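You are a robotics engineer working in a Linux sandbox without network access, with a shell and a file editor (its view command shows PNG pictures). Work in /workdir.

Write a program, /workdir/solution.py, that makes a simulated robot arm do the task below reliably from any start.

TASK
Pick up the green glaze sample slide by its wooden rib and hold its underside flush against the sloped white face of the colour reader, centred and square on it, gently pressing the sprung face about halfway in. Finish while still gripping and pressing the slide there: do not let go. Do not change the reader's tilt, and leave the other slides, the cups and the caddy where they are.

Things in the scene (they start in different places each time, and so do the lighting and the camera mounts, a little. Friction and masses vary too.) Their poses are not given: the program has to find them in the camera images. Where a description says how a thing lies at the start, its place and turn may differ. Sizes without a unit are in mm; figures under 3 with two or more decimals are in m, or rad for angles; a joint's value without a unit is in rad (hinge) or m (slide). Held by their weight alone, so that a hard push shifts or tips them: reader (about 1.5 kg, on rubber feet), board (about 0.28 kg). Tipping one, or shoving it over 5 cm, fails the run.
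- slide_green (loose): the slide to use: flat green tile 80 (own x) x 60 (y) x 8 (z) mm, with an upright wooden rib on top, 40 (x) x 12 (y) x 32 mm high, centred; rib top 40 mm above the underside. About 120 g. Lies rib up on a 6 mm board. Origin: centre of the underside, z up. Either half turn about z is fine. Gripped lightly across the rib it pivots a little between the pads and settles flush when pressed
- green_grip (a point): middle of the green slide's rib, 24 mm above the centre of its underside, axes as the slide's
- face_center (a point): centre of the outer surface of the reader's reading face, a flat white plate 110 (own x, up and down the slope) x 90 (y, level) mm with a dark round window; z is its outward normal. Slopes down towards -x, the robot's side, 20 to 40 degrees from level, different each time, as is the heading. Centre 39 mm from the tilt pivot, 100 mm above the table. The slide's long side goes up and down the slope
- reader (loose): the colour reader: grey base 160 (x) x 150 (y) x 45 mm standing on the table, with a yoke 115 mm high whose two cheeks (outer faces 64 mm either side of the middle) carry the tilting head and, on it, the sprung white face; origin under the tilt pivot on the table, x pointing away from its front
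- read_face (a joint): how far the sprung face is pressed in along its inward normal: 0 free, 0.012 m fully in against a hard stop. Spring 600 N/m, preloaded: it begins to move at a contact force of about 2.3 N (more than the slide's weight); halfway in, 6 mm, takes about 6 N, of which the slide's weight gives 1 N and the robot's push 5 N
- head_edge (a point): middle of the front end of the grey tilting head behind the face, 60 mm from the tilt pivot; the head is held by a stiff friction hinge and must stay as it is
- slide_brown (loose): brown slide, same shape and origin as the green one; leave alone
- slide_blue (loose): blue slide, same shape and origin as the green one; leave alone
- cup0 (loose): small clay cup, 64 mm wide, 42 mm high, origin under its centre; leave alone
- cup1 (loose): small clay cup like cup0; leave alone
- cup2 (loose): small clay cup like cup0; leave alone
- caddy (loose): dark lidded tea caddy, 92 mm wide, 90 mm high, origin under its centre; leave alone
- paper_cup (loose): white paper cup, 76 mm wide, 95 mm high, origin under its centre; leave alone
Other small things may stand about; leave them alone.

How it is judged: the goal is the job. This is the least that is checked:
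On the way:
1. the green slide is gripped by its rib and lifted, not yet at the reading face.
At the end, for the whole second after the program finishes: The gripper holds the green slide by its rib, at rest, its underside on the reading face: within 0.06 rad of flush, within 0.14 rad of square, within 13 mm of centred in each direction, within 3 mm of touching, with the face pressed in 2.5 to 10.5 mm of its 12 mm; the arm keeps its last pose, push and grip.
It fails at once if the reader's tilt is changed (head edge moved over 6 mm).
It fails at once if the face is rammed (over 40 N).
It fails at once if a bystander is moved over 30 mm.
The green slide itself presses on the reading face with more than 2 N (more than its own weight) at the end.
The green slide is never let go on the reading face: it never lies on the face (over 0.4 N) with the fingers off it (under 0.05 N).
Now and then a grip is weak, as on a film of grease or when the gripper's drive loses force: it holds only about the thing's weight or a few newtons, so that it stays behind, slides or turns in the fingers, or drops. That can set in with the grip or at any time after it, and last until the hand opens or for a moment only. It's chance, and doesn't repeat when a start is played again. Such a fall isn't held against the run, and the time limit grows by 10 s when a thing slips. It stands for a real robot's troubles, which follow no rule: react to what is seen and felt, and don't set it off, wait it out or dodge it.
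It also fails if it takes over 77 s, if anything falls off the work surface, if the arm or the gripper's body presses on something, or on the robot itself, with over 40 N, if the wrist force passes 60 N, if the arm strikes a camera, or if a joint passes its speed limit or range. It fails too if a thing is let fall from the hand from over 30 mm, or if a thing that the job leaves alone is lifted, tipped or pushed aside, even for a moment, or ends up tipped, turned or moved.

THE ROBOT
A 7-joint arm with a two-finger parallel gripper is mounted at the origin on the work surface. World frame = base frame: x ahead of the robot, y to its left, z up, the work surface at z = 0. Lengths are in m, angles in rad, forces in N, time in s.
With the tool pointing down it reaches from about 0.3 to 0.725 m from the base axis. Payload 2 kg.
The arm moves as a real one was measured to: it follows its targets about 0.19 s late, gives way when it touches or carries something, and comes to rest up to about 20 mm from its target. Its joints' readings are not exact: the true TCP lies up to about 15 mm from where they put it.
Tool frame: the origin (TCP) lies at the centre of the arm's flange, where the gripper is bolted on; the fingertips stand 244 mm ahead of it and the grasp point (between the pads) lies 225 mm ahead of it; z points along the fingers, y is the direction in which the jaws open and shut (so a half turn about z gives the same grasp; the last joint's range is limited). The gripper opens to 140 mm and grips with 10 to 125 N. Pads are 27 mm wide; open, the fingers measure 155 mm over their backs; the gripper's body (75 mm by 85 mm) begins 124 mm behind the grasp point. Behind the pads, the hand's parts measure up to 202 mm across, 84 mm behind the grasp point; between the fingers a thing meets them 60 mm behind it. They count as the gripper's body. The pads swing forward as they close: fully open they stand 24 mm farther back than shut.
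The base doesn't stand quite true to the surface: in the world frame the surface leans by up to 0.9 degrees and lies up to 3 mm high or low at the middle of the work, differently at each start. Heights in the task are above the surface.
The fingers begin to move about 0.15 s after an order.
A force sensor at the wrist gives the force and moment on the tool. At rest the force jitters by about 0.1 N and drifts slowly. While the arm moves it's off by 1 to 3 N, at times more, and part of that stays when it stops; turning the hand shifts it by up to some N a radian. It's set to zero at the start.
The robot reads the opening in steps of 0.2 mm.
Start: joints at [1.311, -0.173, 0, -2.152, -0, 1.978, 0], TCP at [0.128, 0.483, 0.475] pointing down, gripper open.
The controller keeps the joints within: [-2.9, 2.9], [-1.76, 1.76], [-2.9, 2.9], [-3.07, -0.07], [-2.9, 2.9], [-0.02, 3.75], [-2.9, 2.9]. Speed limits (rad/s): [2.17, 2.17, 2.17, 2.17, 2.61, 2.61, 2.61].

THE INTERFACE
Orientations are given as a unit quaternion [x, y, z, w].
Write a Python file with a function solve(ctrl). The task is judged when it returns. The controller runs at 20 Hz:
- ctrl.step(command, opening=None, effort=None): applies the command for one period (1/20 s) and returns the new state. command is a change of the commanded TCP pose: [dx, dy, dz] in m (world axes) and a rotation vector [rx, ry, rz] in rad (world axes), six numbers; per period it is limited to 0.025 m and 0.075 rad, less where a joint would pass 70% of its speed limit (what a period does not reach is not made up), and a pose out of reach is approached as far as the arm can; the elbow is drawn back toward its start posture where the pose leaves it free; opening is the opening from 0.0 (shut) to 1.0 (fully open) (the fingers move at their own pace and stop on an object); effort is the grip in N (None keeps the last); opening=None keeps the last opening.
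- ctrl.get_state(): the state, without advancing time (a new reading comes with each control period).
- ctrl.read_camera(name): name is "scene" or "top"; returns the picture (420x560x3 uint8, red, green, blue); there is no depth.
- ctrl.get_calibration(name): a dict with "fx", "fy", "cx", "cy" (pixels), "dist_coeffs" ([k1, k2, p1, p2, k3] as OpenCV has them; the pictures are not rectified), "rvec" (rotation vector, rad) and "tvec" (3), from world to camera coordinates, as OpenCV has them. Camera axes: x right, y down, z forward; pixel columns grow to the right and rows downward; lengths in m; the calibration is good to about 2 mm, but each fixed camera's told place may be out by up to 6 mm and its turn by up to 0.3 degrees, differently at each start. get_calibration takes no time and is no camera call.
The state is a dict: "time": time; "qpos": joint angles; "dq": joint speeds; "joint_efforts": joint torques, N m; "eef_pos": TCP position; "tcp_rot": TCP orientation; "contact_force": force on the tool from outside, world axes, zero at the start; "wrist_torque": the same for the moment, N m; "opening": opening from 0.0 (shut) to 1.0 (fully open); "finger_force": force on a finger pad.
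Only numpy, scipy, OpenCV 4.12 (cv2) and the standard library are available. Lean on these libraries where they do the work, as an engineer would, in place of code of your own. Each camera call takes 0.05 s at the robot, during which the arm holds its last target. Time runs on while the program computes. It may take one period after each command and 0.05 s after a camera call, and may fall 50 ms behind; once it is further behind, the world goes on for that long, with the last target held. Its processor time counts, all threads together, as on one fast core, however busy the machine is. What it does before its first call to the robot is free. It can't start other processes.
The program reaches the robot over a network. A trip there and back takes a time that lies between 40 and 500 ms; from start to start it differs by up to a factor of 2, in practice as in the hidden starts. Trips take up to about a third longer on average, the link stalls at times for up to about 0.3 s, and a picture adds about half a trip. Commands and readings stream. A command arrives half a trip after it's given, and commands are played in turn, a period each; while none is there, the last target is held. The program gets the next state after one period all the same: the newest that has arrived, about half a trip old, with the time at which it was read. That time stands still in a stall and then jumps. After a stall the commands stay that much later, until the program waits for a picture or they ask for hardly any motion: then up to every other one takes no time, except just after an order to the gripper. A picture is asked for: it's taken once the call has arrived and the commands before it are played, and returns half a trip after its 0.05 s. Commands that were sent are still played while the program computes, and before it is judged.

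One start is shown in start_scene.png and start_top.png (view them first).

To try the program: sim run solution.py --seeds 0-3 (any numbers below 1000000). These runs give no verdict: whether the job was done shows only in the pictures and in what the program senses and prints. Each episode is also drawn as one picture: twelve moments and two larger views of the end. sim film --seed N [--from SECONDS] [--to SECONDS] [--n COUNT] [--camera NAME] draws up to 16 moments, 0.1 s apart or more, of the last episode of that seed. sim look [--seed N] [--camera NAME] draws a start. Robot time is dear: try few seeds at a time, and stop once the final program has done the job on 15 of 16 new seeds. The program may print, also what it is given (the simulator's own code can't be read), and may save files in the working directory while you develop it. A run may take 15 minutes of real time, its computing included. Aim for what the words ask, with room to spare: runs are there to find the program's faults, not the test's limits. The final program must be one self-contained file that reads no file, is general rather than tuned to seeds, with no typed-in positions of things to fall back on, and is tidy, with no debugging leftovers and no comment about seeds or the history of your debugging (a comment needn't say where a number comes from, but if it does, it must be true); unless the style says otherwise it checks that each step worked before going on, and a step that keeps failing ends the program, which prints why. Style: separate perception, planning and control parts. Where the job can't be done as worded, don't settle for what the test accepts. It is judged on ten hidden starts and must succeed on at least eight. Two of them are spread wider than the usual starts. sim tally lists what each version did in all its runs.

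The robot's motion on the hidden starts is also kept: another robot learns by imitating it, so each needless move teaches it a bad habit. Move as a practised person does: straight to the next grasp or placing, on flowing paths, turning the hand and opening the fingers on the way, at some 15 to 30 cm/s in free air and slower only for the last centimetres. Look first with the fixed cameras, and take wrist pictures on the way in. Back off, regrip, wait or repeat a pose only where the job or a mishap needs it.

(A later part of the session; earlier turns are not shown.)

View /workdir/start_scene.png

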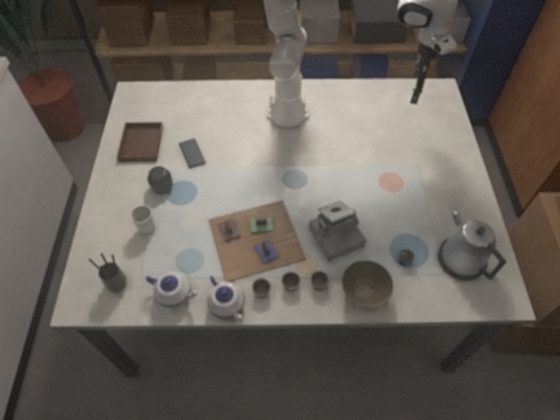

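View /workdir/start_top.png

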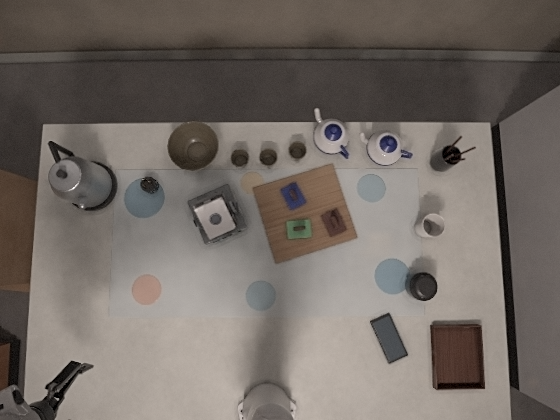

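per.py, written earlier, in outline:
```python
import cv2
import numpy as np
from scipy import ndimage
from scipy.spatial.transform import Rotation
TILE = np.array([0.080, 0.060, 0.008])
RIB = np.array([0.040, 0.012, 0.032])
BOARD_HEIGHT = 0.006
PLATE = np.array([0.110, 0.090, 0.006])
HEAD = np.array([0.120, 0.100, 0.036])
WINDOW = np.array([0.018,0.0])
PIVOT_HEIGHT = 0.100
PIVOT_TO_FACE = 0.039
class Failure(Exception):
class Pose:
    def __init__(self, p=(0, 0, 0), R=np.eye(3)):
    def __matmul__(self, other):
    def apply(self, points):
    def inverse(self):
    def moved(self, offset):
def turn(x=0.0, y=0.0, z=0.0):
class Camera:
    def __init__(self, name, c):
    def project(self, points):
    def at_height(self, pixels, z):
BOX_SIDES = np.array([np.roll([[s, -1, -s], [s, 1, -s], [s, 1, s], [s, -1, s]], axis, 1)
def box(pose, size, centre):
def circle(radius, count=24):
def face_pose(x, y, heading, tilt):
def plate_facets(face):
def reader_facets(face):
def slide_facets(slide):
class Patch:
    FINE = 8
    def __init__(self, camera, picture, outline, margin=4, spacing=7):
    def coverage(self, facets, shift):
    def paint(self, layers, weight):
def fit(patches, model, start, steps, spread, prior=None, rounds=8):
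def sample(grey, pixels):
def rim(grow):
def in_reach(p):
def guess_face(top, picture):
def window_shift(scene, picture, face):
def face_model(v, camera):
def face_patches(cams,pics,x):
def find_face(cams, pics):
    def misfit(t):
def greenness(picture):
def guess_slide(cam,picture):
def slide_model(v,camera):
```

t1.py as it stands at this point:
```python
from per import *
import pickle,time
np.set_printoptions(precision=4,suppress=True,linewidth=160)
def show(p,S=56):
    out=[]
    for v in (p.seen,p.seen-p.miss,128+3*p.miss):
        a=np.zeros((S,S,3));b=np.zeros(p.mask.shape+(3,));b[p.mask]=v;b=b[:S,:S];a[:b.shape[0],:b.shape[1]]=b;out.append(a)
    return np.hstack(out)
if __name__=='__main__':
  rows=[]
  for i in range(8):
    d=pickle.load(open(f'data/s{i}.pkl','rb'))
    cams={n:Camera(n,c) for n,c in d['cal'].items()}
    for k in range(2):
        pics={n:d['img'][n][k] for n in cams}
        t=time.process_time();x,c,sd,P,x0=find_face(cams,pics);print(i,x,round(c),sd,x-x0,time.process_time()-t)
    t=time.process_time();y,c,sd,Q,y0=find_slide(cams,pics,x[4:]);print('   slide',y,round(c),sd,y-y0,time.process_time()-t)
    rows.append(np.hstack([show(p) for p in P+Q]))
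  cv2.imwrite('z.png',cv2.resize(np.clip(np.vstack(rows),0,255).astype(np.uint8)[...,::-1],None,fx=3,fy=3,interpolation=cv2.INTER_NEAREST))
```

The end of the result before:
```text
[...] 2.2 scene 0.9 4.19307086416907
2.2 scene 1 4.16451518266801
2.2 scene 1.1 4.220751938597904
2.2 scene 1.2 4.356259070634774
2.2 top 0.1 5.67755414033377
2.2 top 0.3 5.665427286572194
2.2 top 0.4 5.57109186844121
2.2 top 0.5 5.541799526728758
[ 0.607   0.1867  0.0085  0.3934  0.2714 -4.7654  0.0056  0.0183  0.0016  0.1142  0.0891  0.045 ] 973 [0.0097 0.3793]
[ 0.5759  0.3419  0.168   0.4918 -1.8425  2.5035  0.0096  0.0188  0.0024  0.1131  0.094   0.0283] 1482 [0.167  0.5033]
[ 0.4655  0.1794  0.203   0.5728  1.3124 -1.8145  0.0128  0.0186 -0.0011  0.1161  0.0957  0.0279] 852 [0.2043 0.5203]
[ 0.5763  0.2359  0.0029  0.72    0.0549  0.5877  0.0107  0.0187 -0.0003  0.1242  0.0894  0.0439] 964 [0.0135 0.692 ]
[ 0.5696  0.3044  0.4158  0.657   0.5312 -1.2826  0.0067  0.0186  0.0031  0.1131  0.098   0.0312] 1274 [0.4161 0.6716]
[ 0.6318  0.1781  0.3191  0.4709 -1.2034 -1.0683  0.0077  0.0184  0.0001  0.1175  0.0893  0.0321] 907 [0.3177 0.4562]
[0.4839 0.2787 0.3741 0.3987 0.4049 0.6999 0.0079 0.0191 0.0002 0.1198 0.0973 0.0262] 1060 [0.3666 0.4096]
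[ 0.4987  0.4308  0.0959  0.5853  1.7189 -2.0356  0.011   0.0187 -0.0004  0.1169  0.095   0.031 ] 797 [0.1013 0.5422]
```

```bash
cd /workdir; cat > exp_tail.py <<'E'

import pickle
def solve(ctrl):
    cal={n:ctrl.get_calibration(n) for n in('scene','top')}
    cams={n:Camera(n,c) for n,c in cal.items()}
    log=[];shots=[]
    def pose(s): 
        R=Rotation.from_quat(s['tcp_rot']).as_matrix();return Pose(s['eef_pos']+R[:,2]*.244,R)
    def shoot(tag):
        p={n:ctrl.read_camera(n) for n in cams};shots.append((tag,p,ctrl.get_state()));return p
    pics=shoot('start')
    x=find_face(cams,pics)[0];y=find_slide(cams,pics,x[4:])[0];print(x,y)
    cmd=[pose(ctrl.get_state())]
    def send(P,tag,o=None,e=None):
        c=cmd[0];s=ctrl.step(np.r_[P.apply([0,0,-.244])-c.apply([0,0,-.244]),Rotation.from_matrix(P.R@c.R.T).as_rotvec()],o,e)
        cmd[0]=P;log.append((tag,P.p,P.R,s));return s
    def move(P,T,tag,o=None,e=None,hold=0):
        c=cmd[0];rv=Rotation.from_matrix(P.R@c.R.T).as_rotvec()
        for u in np.linspace(0,1,int(T*20)+1)[1:]:
            u=u**3*(10-15*u+6*u*u);s=send(Pose(c.p+u*(P.p-c.p),turn(*rv*u)@c.R),tag,o,e)
        for _ in range(hold): s=send(P,tag+'_h',o,e)
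        return s
    def fix(P,tag):
        m=pose(ctrl.get_state());c=cmd[0];print(tag,(P.p-m.p).round(4),Rotation.from_matrix(P.R@m.R.T).as_rotvec().round(3))
        move(Pose(c.p+P.p-m.p,P.R@m.R.T@c.R),.5,tag,hold=14)
        m=pose(ctrl.get_state());print('  ',(P.p-m.p).round(4),Rotation.from_matrix(P.R@m.R.T).as_rotvec().round(3))
    FL=np.diag([1.,-1,-1])
    yaw=(y[2]-.5+np.pi/2)%np.pi-np.pi/2+.5
    P=Pose([y[0],y[1],.075],turn(z=yaw)@FL)
    move(P.moved([0,0,.16]),3,'go',.36);move(P,1.2,'down',hold=14);shoot('pre0');fix(P,'fix');shoot('pre')
    f0=ctrl.get_state()['contact_force']
    for _ in range(70):
        s=send(cmd[0].moved([0,0,-.0015]),'touch')
        if s['contact_force'][2]-f0[2]>5:break
    print('touch',pose(s).p,s['contact_force'])
    move(cmd[0].moved([0,0,pose(s).p[2]-cmd[0].p[2]+.008]),.3,'back',hold=10);shoot('low')
    move(cmd[0],1.5,'close',0,25);shoot('grip')
    move(cmd[0].moved([0,0,.18]),1.5,'lift',hold=14);shoot('lift')
    F=face_pose(*x[:4]);P=F@Pose([0,0,.045],FL)
    move(P,2.5,'carry',hold=14);fix(P,'fix2');shoot('hover')
    move(cmd[0],.5,'tare')
    f0=ctrl.get_state()['contact_force'];n=F.R[:,2]
    for _ in range(160):
        s=send(cmd[0].moved(-n*.0006),'press')
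        if (s['contact_force']-f0)@n>13:break
    move(cmd[0],1,'hold');shoot('end')
    for _ in range(40): send(cmd[0].moved(n*.0005),'out')
    move(cmd[0],1,'hold')
    pickle.dump(dict(cal=cal,log=log,shots=shots,x=x,y=y),open('data/e_%d.pkl'%int(abs(cal['top']['tvec'][0])*1e7),'wb'))
E
sed -i 's/PLATE = .*/PLATE = np.array([0.110, 0.090, 0.008])/; s/^HEAD = .*/HEAD = np.array([0.120, 0.096, 0.030])/; s/^WINDOW = .*/WINDOW = np.array([0.0185,0.0005])/' per.py
cat per.py exp_tail.py > exp.py; time sim run exp.py --seeds 0-2; ls pics data
```

```text
seed 0: ran (37.54 s, 0.68 s of it while the program computed)
  peaks (forces smoothed over 0.04 s; joint_speed as a share of its limit): {'wrist_N': 16.88, 'joint_speed': 0.31}
  printed:
    [ 0.37 -0.08  0.03 -0.24 -0.33] [15.1  4.2  4.   3.7]
    [ 0.60700634  0.18739256  0.01067612  0.37978725  0.18033202 -4.71988678] [ 4.66539404e-01 -1.45350733e-03  2.37720431e+00  3.09352224e-01
     -3.64756865e+00]
    fix [0.0031 0.0027 0.0012] [ 0.017 -0.013  0.012]
       [-0.0011 -0.0001  0.0001] [-0.001 -0.002  0.   ]
    touch [ 0.46695517 -0.00078571  0.02179886] [-0.79856915 -3.26170203  8.897226  ]
    fix2 [0.0112 0.0026 0.0067] [-0.007 -0.02   0.024]
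       [ 0.0005 -0.0001 -0.0002] [-0.001 -0.     0.001]
seed 1: ran (39.39 s, 0.66 s of it while the program computed)
  peaks (forces smoothed over 0.04 s; joint_speed as a share of its limit): {'wrist_N': 19.6, 'joint_speed': 0.38}
  printed:
    [ 0.36 -0.11 -0.05 -0.33 -0.33] [7.6 5.5 4.1 3.8]
    [ 0.57564948  0.34176542  0.16576255  0.50835219 -1.83947171  2.06913173] [ 0.47138296 -0.08789463  0.08485138 -2.07809211  1.96411313]
    fix [0.0034 0.0012 0.0011] [ 0.011 -0.015  0.012]
       [-0.0008  0.0002  0.    ] [-0.001 -0.001  0.   ]
    touch [ 0.47275846 -0.08768174  0.02068437] [-4.16707789  0.80581599  8.74708208]
    fix2 [0.0088 0.0071 0.0064] [ 0.014 -0.018 -0.009]
       [ 0.0003  0.0005 -0.0001] [ 0.001 -0.001  0.001]
seed 2: ran (37.92 s, 0.68 s of it while the program computed)
  peaks (forces smoothed over 0.04 s; joint_speed as a share of its limit): {'wrist_N': 18.39, 'joint_speed': 0.34}
  printed:
    [ 0.36 -0.09 -0.1  -0.31 -0.21] [20.4  7.8  5.6  3.3]
    [ 0.46646623  0.17909185  0.2028881   0.53763154  1.37681341 -1.42004903] [ 0.53426402 -0.13414117  0.34853704  1.8277764  -0.84071344]
    fix [ 0.0031 -0.0015  0.0045] [-0.    -0.016  0.014]
       [-0.0018 -0.0014  0.0022] [-0.007 -0.     0.007]
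    touch [ 0.53613384 -0.13148432  0.01848787] [-2.24052627 -0.09586873  6.60730032]
    fix2 [0.0014 0.003  0.0086] [ 0.015 -0.03  -0.019]
       [-0.0004  0.0005 -0.0002] [0.001 0.    0.001]
seed 0 drawn, picture: /workdir/pics/film_11_0.png
seed 1 drawn, picture: /workdir/pics/film_11_1.png
seed 2 drawn, picture: /workdir/pics/film_11_2.png
3 run
data:
e_387653.pkl
e_617941.pkl
e_757073.pkl
s0.pkl
s1.pkl
s2.pkl
s3.pkl
s4.pkl
s5.pkl
s6.pkl
s7.pkl

pics:
film_11_0.png
film_11_1.png
film_11_2.png
look_1.png
look_2.png

real	0m36.589s
user	0m0.027s
sys	0m0.004s
```

View /workdir/pics/film_11_0.png

```bash
cd /workdir; mv data/e_617941.pkl data/e0.pkl; mv data/e_387653.pkl data/e1.pkl; mv data/e_757073.pkl data/e2.pkl; python3 -c "import matplotlib" ; cat > v2.py <<'E'
from per import *
import pickle
rows=[]
for i in range(3):
    d=pickle.load(open(f'data/e{i}.pkl','rb'));cams={n:Camera(n,c) for n,c in d['cal'].items()}
    for n,c in cams.items():
        row=[]
        for tag,p,s in d['shots']:
            if tag not in('pre','grip','lift','hover','end'):continue
            R=Rotation.from_quat(s['tcp_rot']).as_matrix();t=s['eef_pos']+R[:,2]*.244
            u,v=c.project(t-R[:,2]*.03).astype(int);im=cv2.resize(p[n][v-36:v+36,u-40:u+40,::-1],None,fx=4,fy=4,interpolation=cv2.INTER_CUBIC)
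            im=cv2.convertScaleAbs(im,alpha=1.3)
            cv2.circle(im,tuple(((c.project(t)-[u-40,v-36]+.5)*4).astype(int).tolist()),2,(0,0,255),-1);row.append(im)
        rows.append(np.hstack(row))
cv2.imwrite('z.png',np.vstack(rows))
E
python3 v2.py
```

View /workdir/z.png

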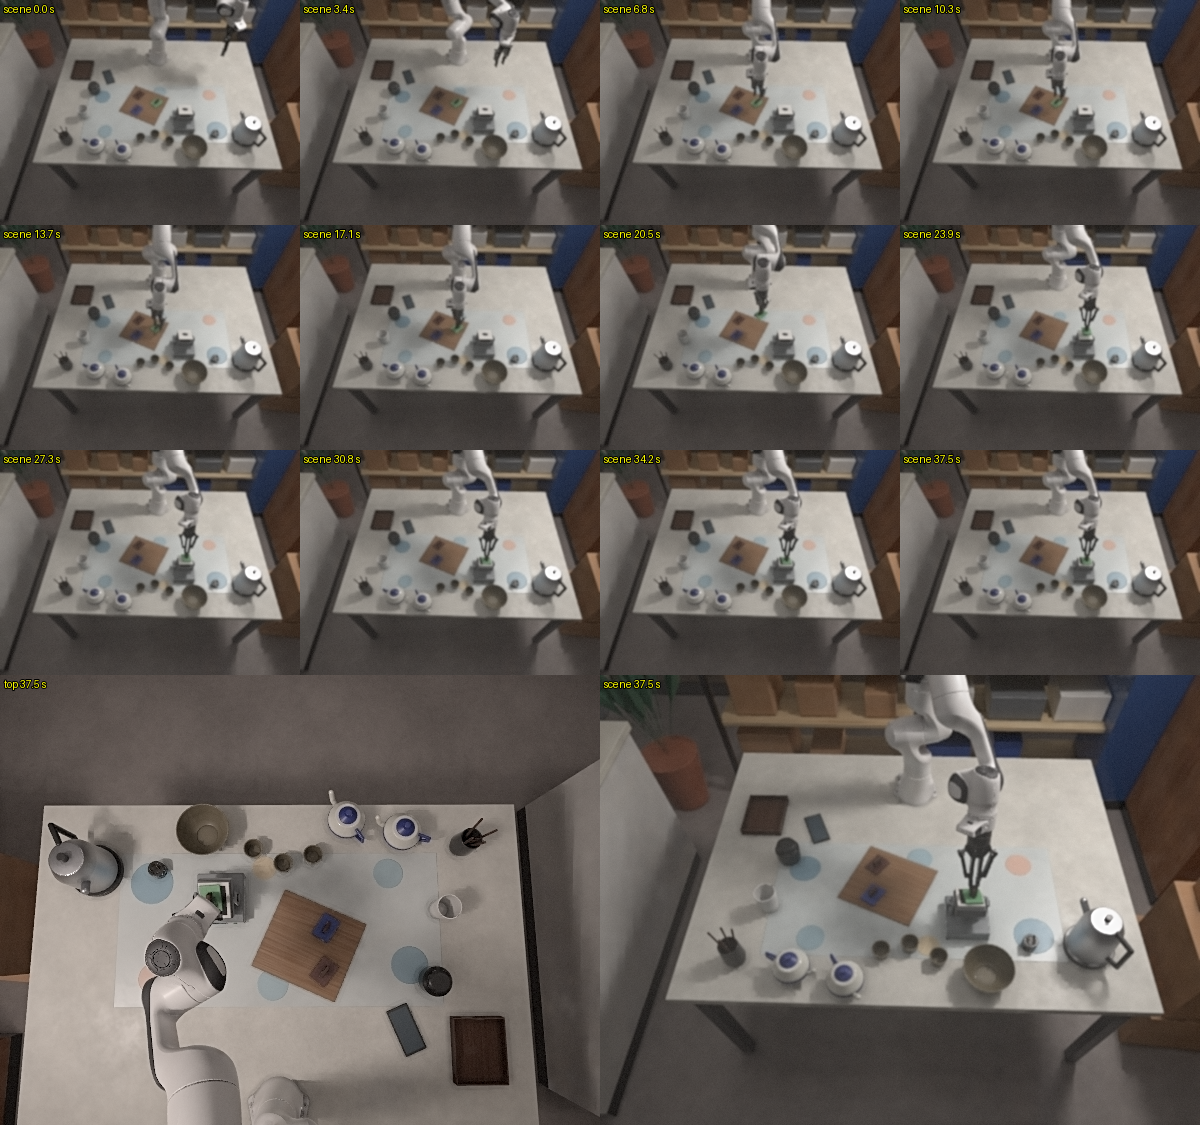

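```text
Traceback (most recent call last):
  File "<string>", line 1, in <module>
    import matplotlib
ModuleNotFoundError: No module named 'matplotlib'
```

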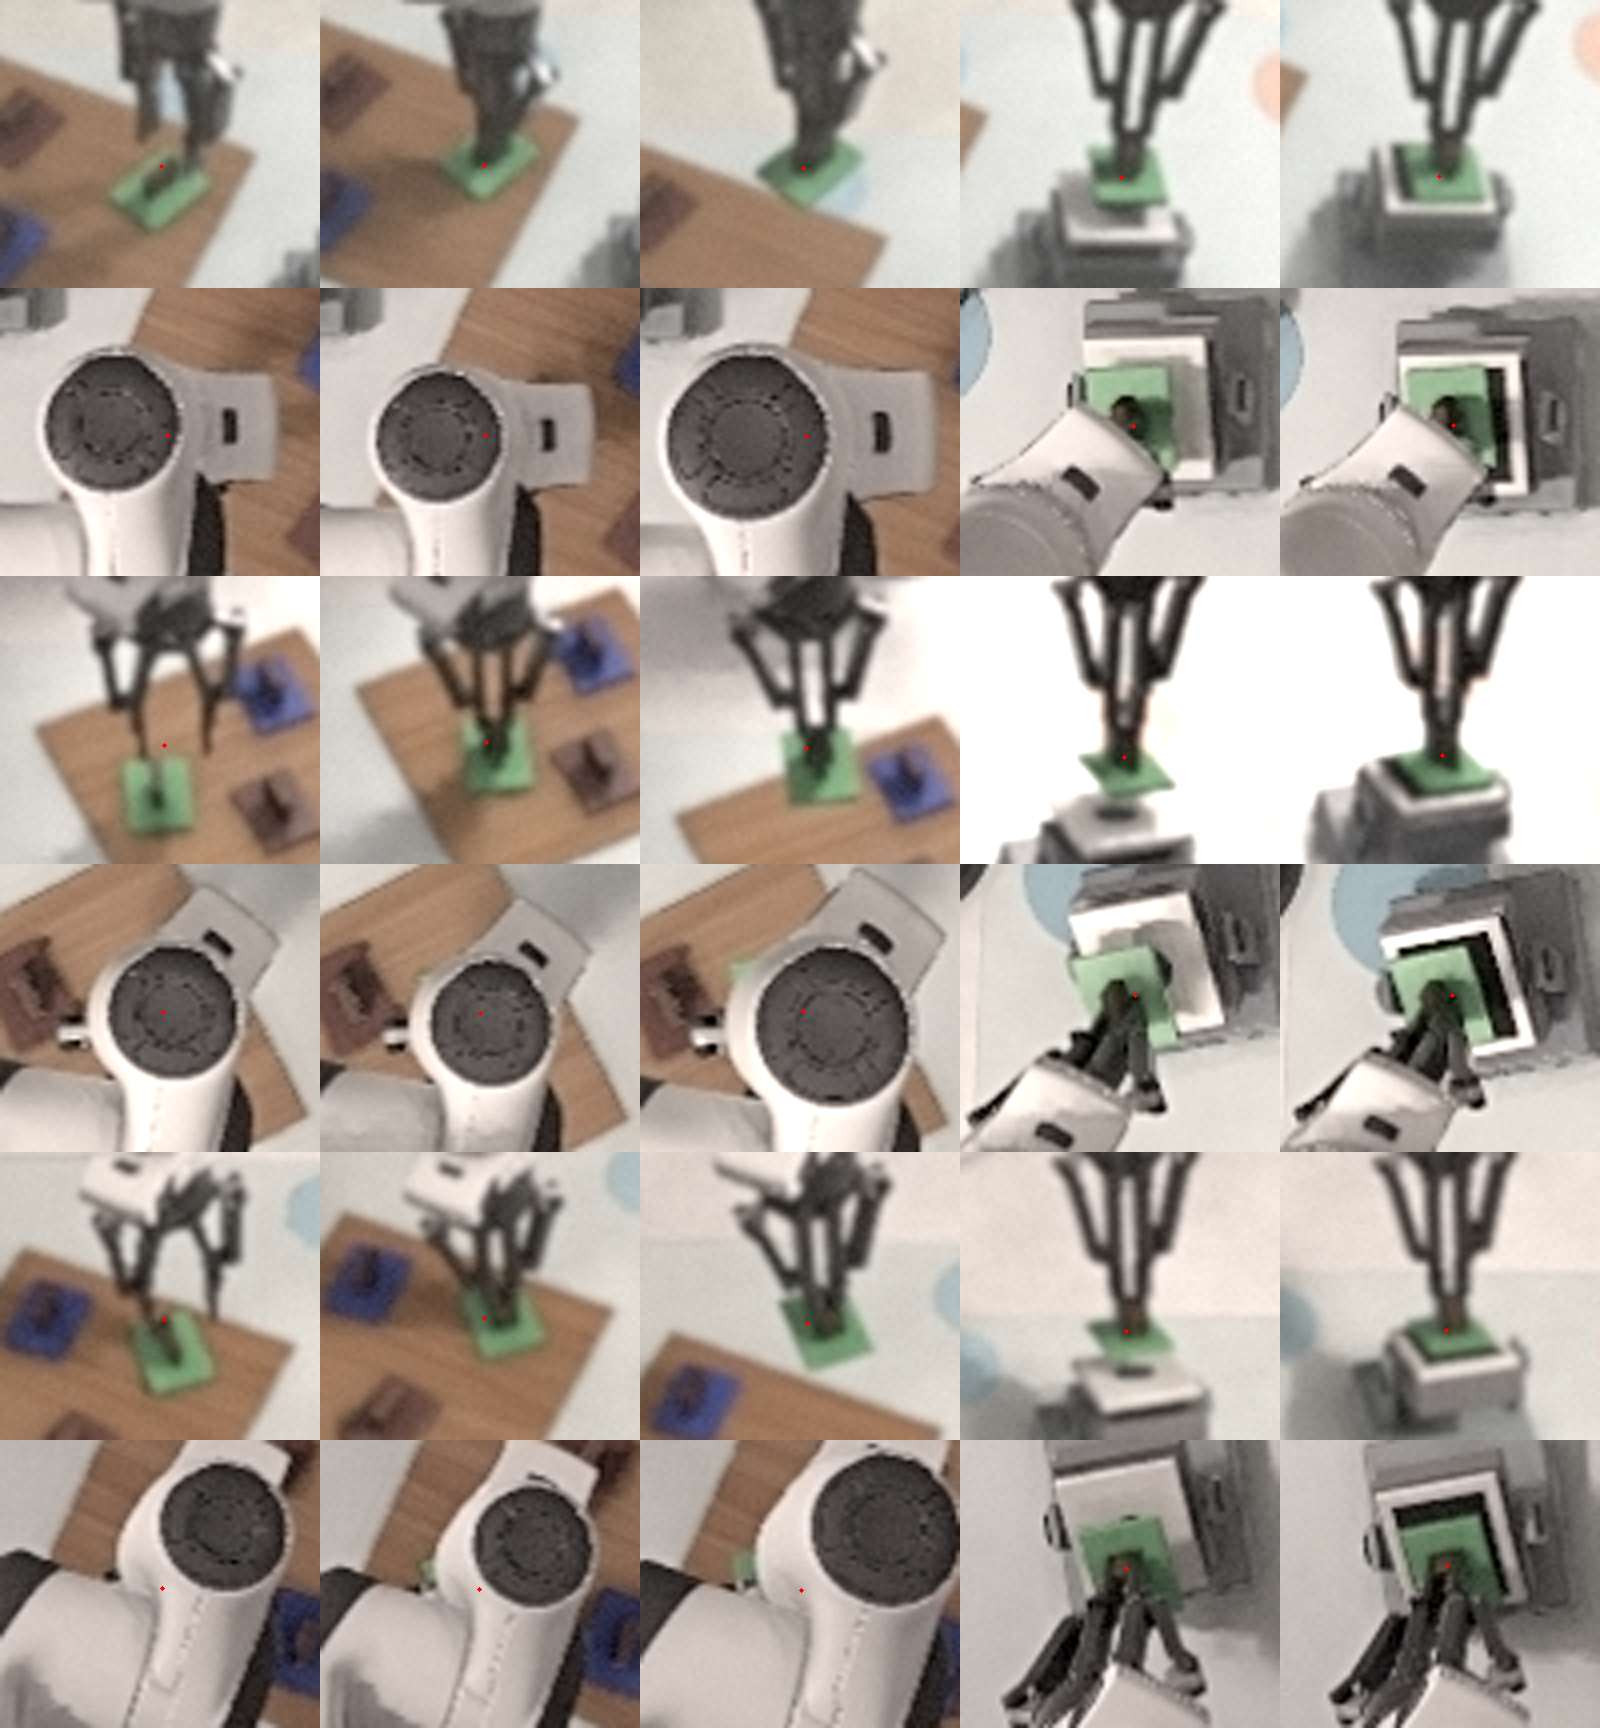

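```bash
cd /workdir; cat > plot.py <<'E'
import cv2,numpy as np
COL=[(0,0,220),(0,160,0),(220,0,0),(0,0,0),(200,0,200),(0,160,200)]
def plot(t,Y,title,W=960,H=230,lim=None,marks=()):
    im=np.full((H,W,3),255,np.uint8);Y=np.array(Y).reshape(len(t),-1);lo,hi=lim or (Y.min(),Y.max()+1e-9);t=np.array(t)
    X=lambda v:(40+(v-t.min())/(np.ptp(t)+1e-9)*(W-50));Z=lambda v:(H-15-(v-lo)/(hi-lo)*(H-30))
    def ticks(a,b,n):
        s=10**np.floor(np.log10((b-a)/n));s*=[k for k in(1,2,5,10) if (b-a)/s/k<=n][0];return np.arange(np.ceil(a/s)*s,b,s)
    for v in ticks(lo,hi,10): cv2.line(im,(40,int(Z(v))),(W,int(Z(v))),(215,)*3);cv2.putText(im,'%.3g'%round(v,6),(0,int(Z(v))+4),0,.38,(0,0,0))
    for v in ticks(t.min(),t.max(),20): cv2.line(im,(int(X(v)),0),(int(X(v)),H),(225,)*3);cv2.putText(im,'%.3g'%round(v,6),(int(X(v)),H-2),0,.38,(0,0,0))
    for k,(v,s) in enumerate(marks): cv2.line(im,(int(X(v)),0),(int(X(v)),H),(150,200,200));cv2.putText(im,s,(int(X(v)),26+k%3*10),0,.35,(0,90,90))
    for k in range(Y.shape[1]): cv2.polylines(im,[np.column_stack([X(t),Z(Y[:,k])]).astype(np.int32)],False,COL[k],1,cv2.LINE_AA)
    cv2.putText(im,title,(45,12),0,.45,(0,0,0));return im
E
cat > v3.py <<'E'
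from per import *
from plot import plot
import pickle
cols=[]
for i in (0,2):
    d=pickle.load(open(f'data/e{i}.pkl','rb'));L=d['log'];g=lambda k:np.array([l[3][k] for l in L])
    t=g('time');R=Rotation.from_quat(g('tcp_rot'));p=g('eef_pos')+R.apply([0,0,.244]);cp=np.array([l[1] for l in L]);cR=Rotation.from_matrix([l[2] for l in L])
    tag=np.array([l[0] for l in L]);mk=[(t[k],tag[k]) for k in range(len(t)) if tag[k]!=tag[k-1]]
    F=face_pose(*d['x'][:4]);m=np.arange(len(t))>=np.argmax(tag=='tare');f=g('contact_force');q=(p[m]-F.p)@F.R*1e3;ff=(f[m]-f[m][5])@F.R
    tq=g('wrist_torque')[m];tq=(tq-tq[5])@F.R-np.cross([0,0,-.255],ff)
    cols.append(np.vstack([plot(t,(p-cp)*1e3,'tip - cmd',lim=(-25,25),marks=mk),plot(t,(R*cR.inv()).as_rotvec(),'rot err',lim=(-.06,.06)),plot(t,f,'force',lim=(-8,10)),plot(t,np.c_[g('opening')*140,g('finger_force')],'open, ff',lim=(0,60)),
     plot(t[m],q,'tip in face'),plot(q[:,2],ff,'f vs z',H=330),plot(q[:,2],tq,'tq vs z')]))
cv2.imwrite('z.png',np.hstack(cols))
E
python3 v3.py
```

View /workdir/z.png

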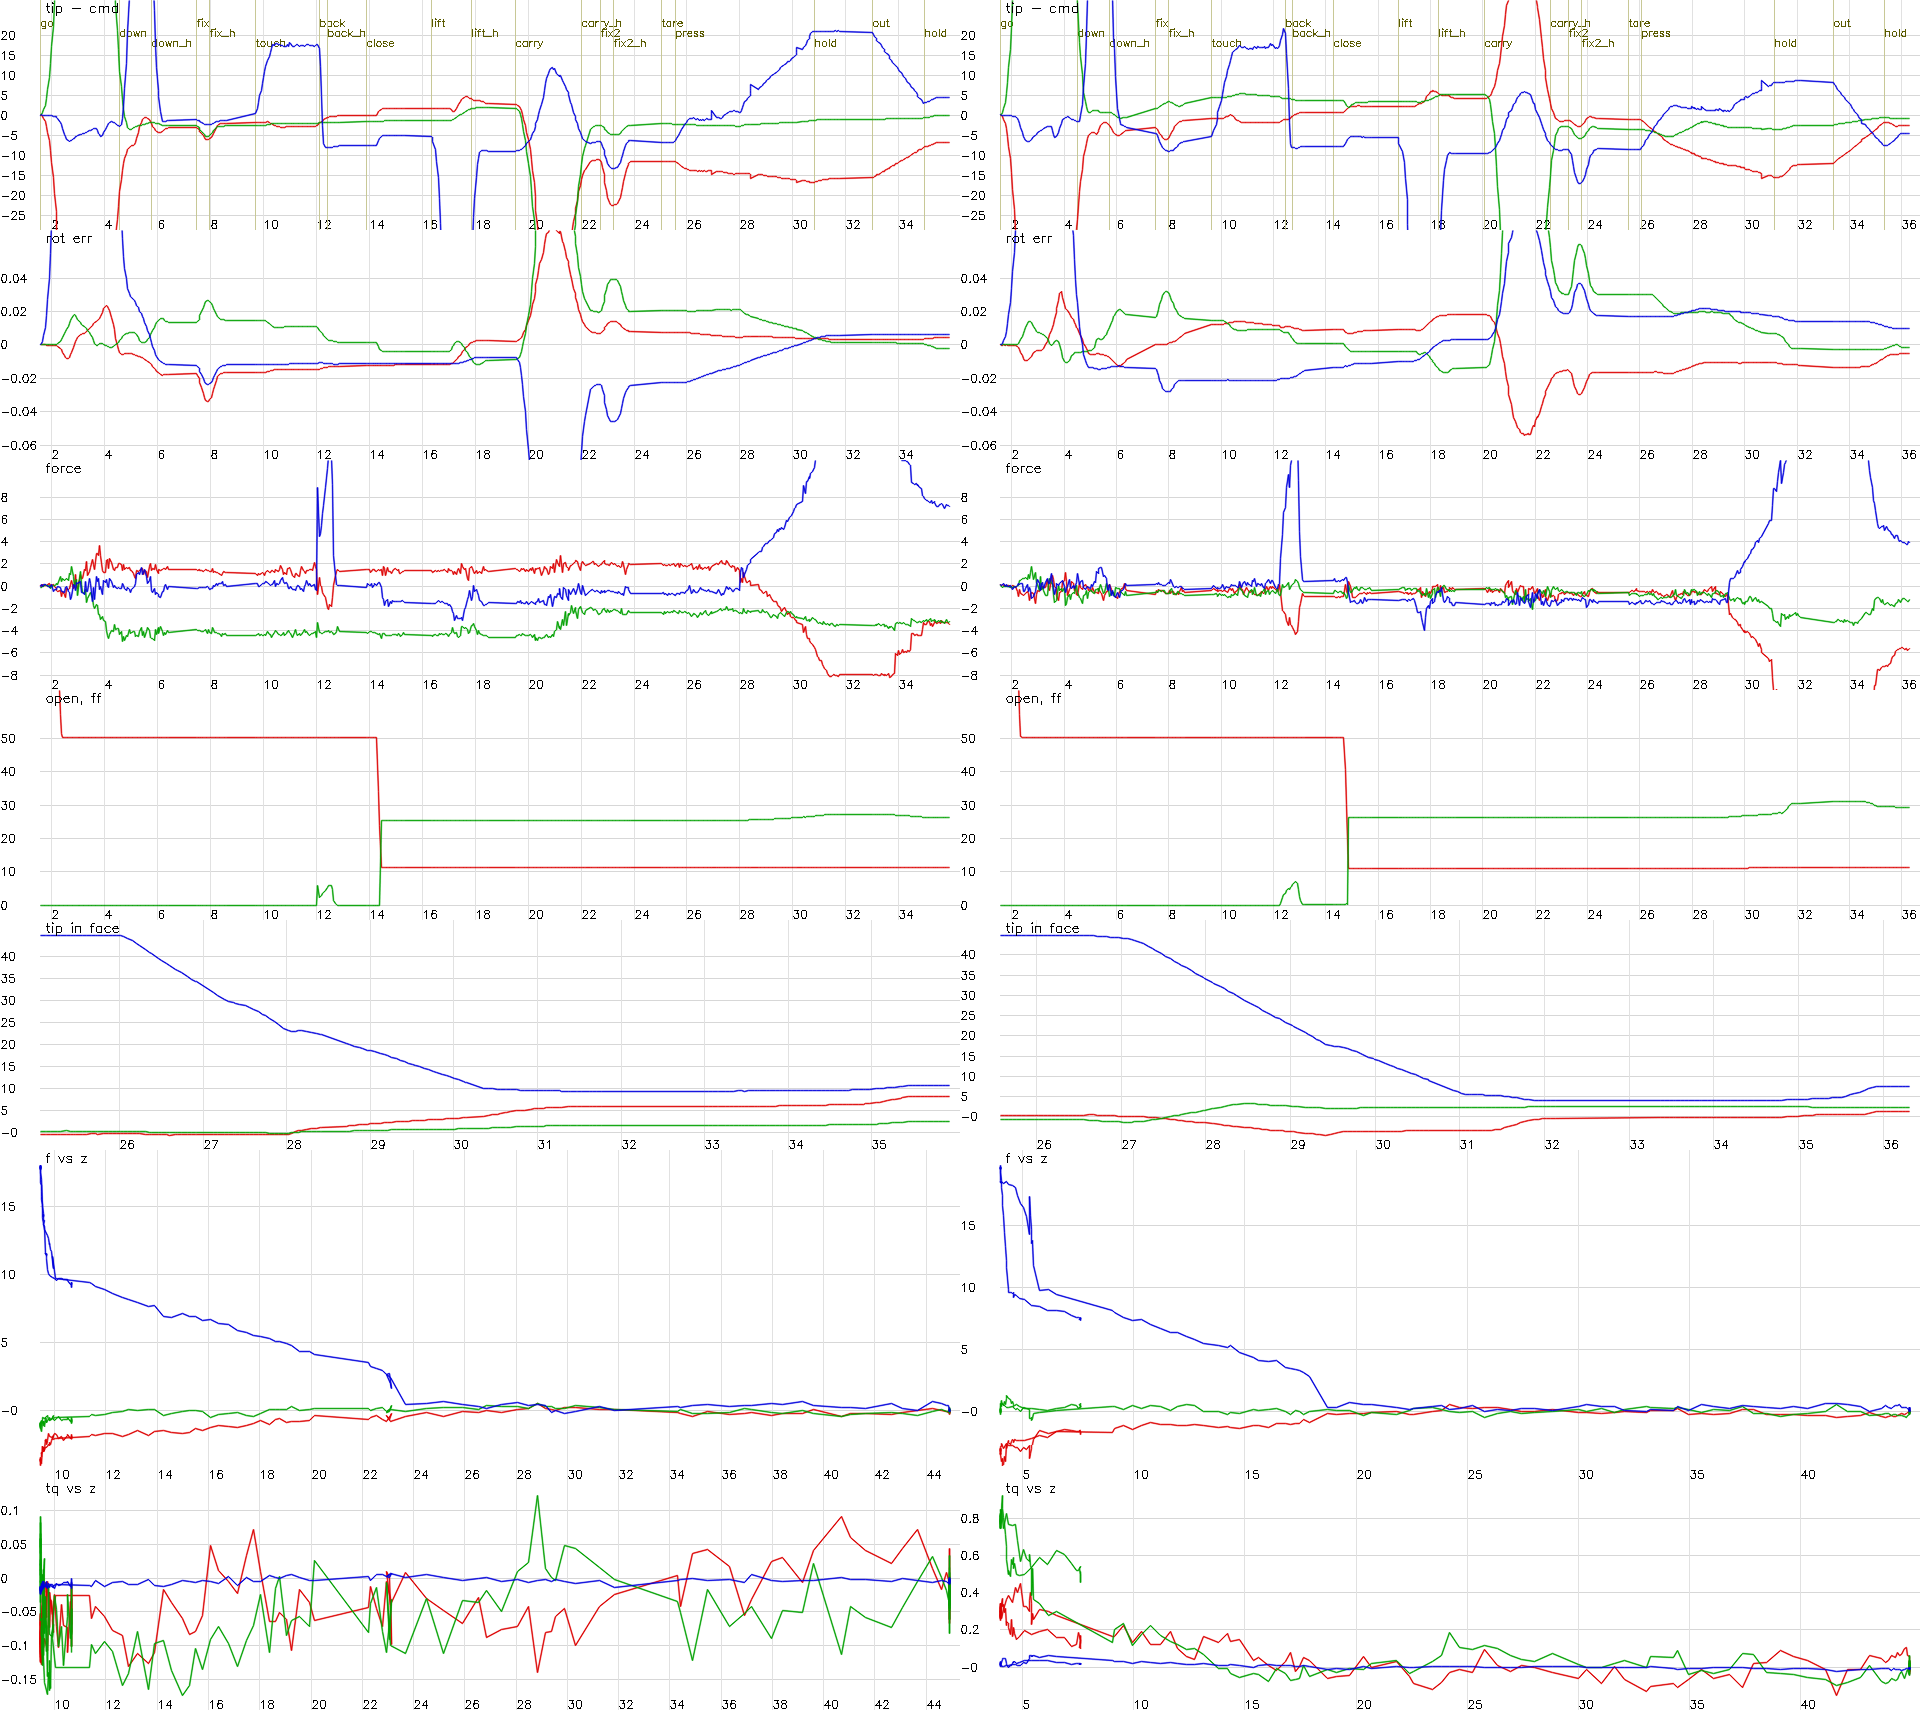

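```bash
cd /workdir; cat > t3.py <<'E'
from per import *
import per,pickle,time,sys
from multiprocessing import Pool
np.set_printoptions(precision=4,suppress=True,linewidth=170)
GAMMA[0]=float(sys.argv[1])
names='t r wz hx hy hz bx by blurS blurT sharp sharpS cheekx cheekt'.split()
S0=np.array([.008,.0185,.0005,.12,.096,.03,.09,.07,1.0,.6,.5,1.2,.04,.01]);SS=np.array([.001,.0007,.001,.002,.002,.002,.003,.003,.05,.05,.1,.1,.003,.002])
def facets(v,s,c):
    f=face_pose(*v[:4]);b=Pose(f.apply([0,0,-.039]),turn(z=v[2]));side=np.sign((c.centre-b.p)@b.R[:,1])
    ch=lambda k:box(b,[s[12],s[13],.07],[0,k*(.064-s[13]/2),-.02])
    return ch(-side)+box(f,s[3:6],[0,0,-.039])+box(f,[s[6],s[7],.039-s[5]/2-s[0]],[0,0,-(.039-s[5]/2+s[0])/2])+ch(side)+box(f,[.11,.09,s[0]],[0,0,-s[0]/2])+[f.apply(circle(s[1])+[0,0,s[2]])]
def res(p,v,s,w):
    c=p.camera;top=c.name=='top';BLUR[c.name]=s[9] if top else s[8]
    m=p.mask;p.mask=np.ones_like(m);seen=p.seen;p.seen=np.zeros(m.size)
    L=p.coverage(facets(v,s,c),v[4:6]*(not top)).reshape(m.shape+(-1,));p.mask=m;p.seen=seen
    if top: L=L+s[10]*(L-cv2.GaussianBlur(L,(0,0),s[11]))
    L=L[m];r,cc=np.nonzero(m);L=np.c_[L,L[:,-3]*(r-r.mean())/10,L[:,-3]*(cc-cc.mean())/10]
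    return p.paint(L,w)[3]
D=[]
for i in range(8):
    d=pickle.load(open(f'data/s{i}.pkl','rb'))
    cams={n:Camera(n,c) for n,c in d['cal'].items()};pics={n:np.mean(d['img'][n],0) for n in cams}
    x=find_face(cams,pics)[0];D.append((face_patches(cams,pics,x),x))
ST=np.r_[.0007,.0007,.015,.015,.25,.25,SS]
def work(a):
    i,x,s=a;out=[]
    for p in D[i][0]:
        w=1
        for _ in range(2): e=np.mean(res(p,x,s,w)**2,1,keepdims=True);w=(1+e/25)**-.5
        z=np.r_[x,s];f=lambda z:(res(p,z[:6],z[6:],w)*w).ravel()
        J=np.array([(f(z-d)-f(z+d))/2 for d in np.diag(ST)]);out.append((J@J.T,J@f(z),np.log1p(e/25).sum(),res(p,x,s,w)))
    return out
X=[d[1].copy() for d in D];s=S0.copy()
with Pool(4) as pool:
  for it in range(14):
    R=pool.map(work,[(i,X[i],s) for i in range(8)]);n=48+len(s);H=np.eye(n)*30;g=np.zeros(n)
    for i,o in enumerate(R):
        ix=np.r_[6*i:6*i+6,48:n]
        for h,gg,c,_ in o: H[np.ix_(ix,ix)]+=h;g[ix]+=gg
    d=np.clip(np.linalg.solve(H,g)*1.3,-3,3);s+=d[48:]*SS
    for i in range(8):X[i]+=d[6*i:6*i+6]*ST[:6]
print(sum(o[0][2] for o in R),sum(o[1][2] for o in R),dict(zip(names,s.round(4).tolist())))
from t1 import show
rows=[]
for i,o in enumerate(R):
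    print(X[i],D[i][1][2:4],'per cam',[(np.linalg.solve(h[:4,:4],g[:4])*ST[:4])[2:] for h,g,c,_ in o])
    for p,k in zip(D[i][0],o):p.miss=k[3]
    rows.append(np.hstack([show(p) for p in D[i][0]]))
cv2.imwrite('z.png',cv2.resize(np.clip(np.hstack([np.vstack(rows[:4]),np.vstack(rows[4:])]),0,255).astype(np.uint8)[...,::-1],None,fx=3,fy=3,interpolation=cv2.INTER_NEAREST))
E
export OPENBLAS_NUM_THREADS=1; python3 t3.py 2.2 | tail -9;python3 t3.py 1 | tail -9
```

View /workdir/z.png

```text
1841.9356975013384 5369.084251438018 {'t': 0.0085, 'r': 0.019, 'wz': 0.0008, 'hx': 0.1155, 'hy': 0.0946, 'hz': 0.0302, 'bx': 0.0775, 'by': 0.0717, 'blurS': 0.8748, 'blurT': 0.5531, 'sharp': 0.5013, 'sharpS': 1.9506, 'cheekx': 0.0334, 'cheekt': 0.0059}
[ 0.6068  0.1866  0.0091  0.3999  0.3082 -4.8628] [0.01   0.3889] per cam [array([ 0.0023, -0.0008]), array([-0.0006,  0.0013])]
[ 0.5756  0.3419  0.167   0.5065 -1.809   2.1322] [0.1679 0.5075] per cam [array([ 0.0016, -0.0038]), array([-0.0015,  0.0061])]
[ 0.4665  0.1792  0.2021  0.5534  1.4951 -1.5098] [0.2027 0.5513] per cam [array([ 0.0028, -0.0001]), array([-0.0003, -0.0002])]
[0.577  0.2357 0.0064 0.7205 0.2285 0.6794] [0.0072 0.716 ] per cam [array([0.0018, 0.0011]), array([-0.0003, -0.0008])]
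[ 0.569   0.3042  0.4106  0.6737  0.5682 -1.7586] [0.415  0.6595] per cam [array([0.0034, 0.003 ]), array([-0.0005, -0.0017])]
[ 0.6324  0.1778  0.3219  0.4526 -1.1188 -1.0062] [0.3211 0.4479] per cam [array([ 0.003 , -0.0047]), array([-0.0009,  0.0064])]
[0.4845 0.2784 0.3782 0.3771 0.4942 0.6688] [0.3748 0.3933] per cam [array([-0.003 ,  0.0035]), array([ 0.0004, -0.0017])]
[ 0.4991  0.4307  0.1013  0.5873  1.6662 -1.7736] [0.101  0.5785] per cam [array([ 0.0038, -0.003 ]), array([-0.0005,  0.0009])]
2346.946691168552 7875.926604147902 {'t': 0.0095, 'r': 0.0184, 'wz': 0.0006, 'hx': 0.1151, 'hy': 0.0861, 'hz': 0.0285, 'bx': 0.0782, 'by': 0.0721, 'blurS': 0.8773, 'blurT': 0.5501, 'sharp': 0.4698, 'sharpS': 1.6598, 'cheekx': 0.0327, 'cheekt': 0.0064}
[ 0.6068  0.1868  0.0116  0.3853  0.3056 -4.8459] [0.0106 0.3771] per cam [array([ 0.0016, -0.0002]), array([-0.0004, -0.0004])]
[ 0.5757  0.3418  0.1691  0.4918 -1.7832  2.1457] [0.1653 0.5086] per cam [array([ 0.0029, -0.0041]), array([-0.0013,  0.0044])]
[ 0.4664  0.1793  0.2037  0.545   1.4813 -1.472 ] [0.2021 0.5377] per cam [array([ 0.0034, -0.0008]), array([-0.0004,  0.0001])]
[0.5767 0.2357 0.011  0.7067 0.1667 0.7877] [0.0121 0.7055] per cam [array([-0.0007,  0.0045]), array([-0.0002, -0.0009])]
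[ 0.5687  0.3043  0.4143  0.6672  0.5772 -1.664 ] [0.4165 0.6902] per cam [array([ 0.0043, -0.0009]), array([-0.0005, -0.0004])]
[ 0.6322  0.1781  0.3229  0.4425 -1.1    -0.9743] [0.3155 0.4814] per cam [array([0.002, 0.002]), array([-0.0001, -0.0033])]
[0.4843 0.2787 0.3796 0.3783 0.4254 0.6827] [0.3724 0.413 ] per cam [array([-0.0031,  0.0057]), array([ 0.0008, -0.0046])]
[ 0.499   0.4306  0.1007  0.5793  1.6953 -1.811 ] [0.1003 0.5652] per cam [array([0.0038, 0.0029]), array([-0.0004, -0.0005])]
```

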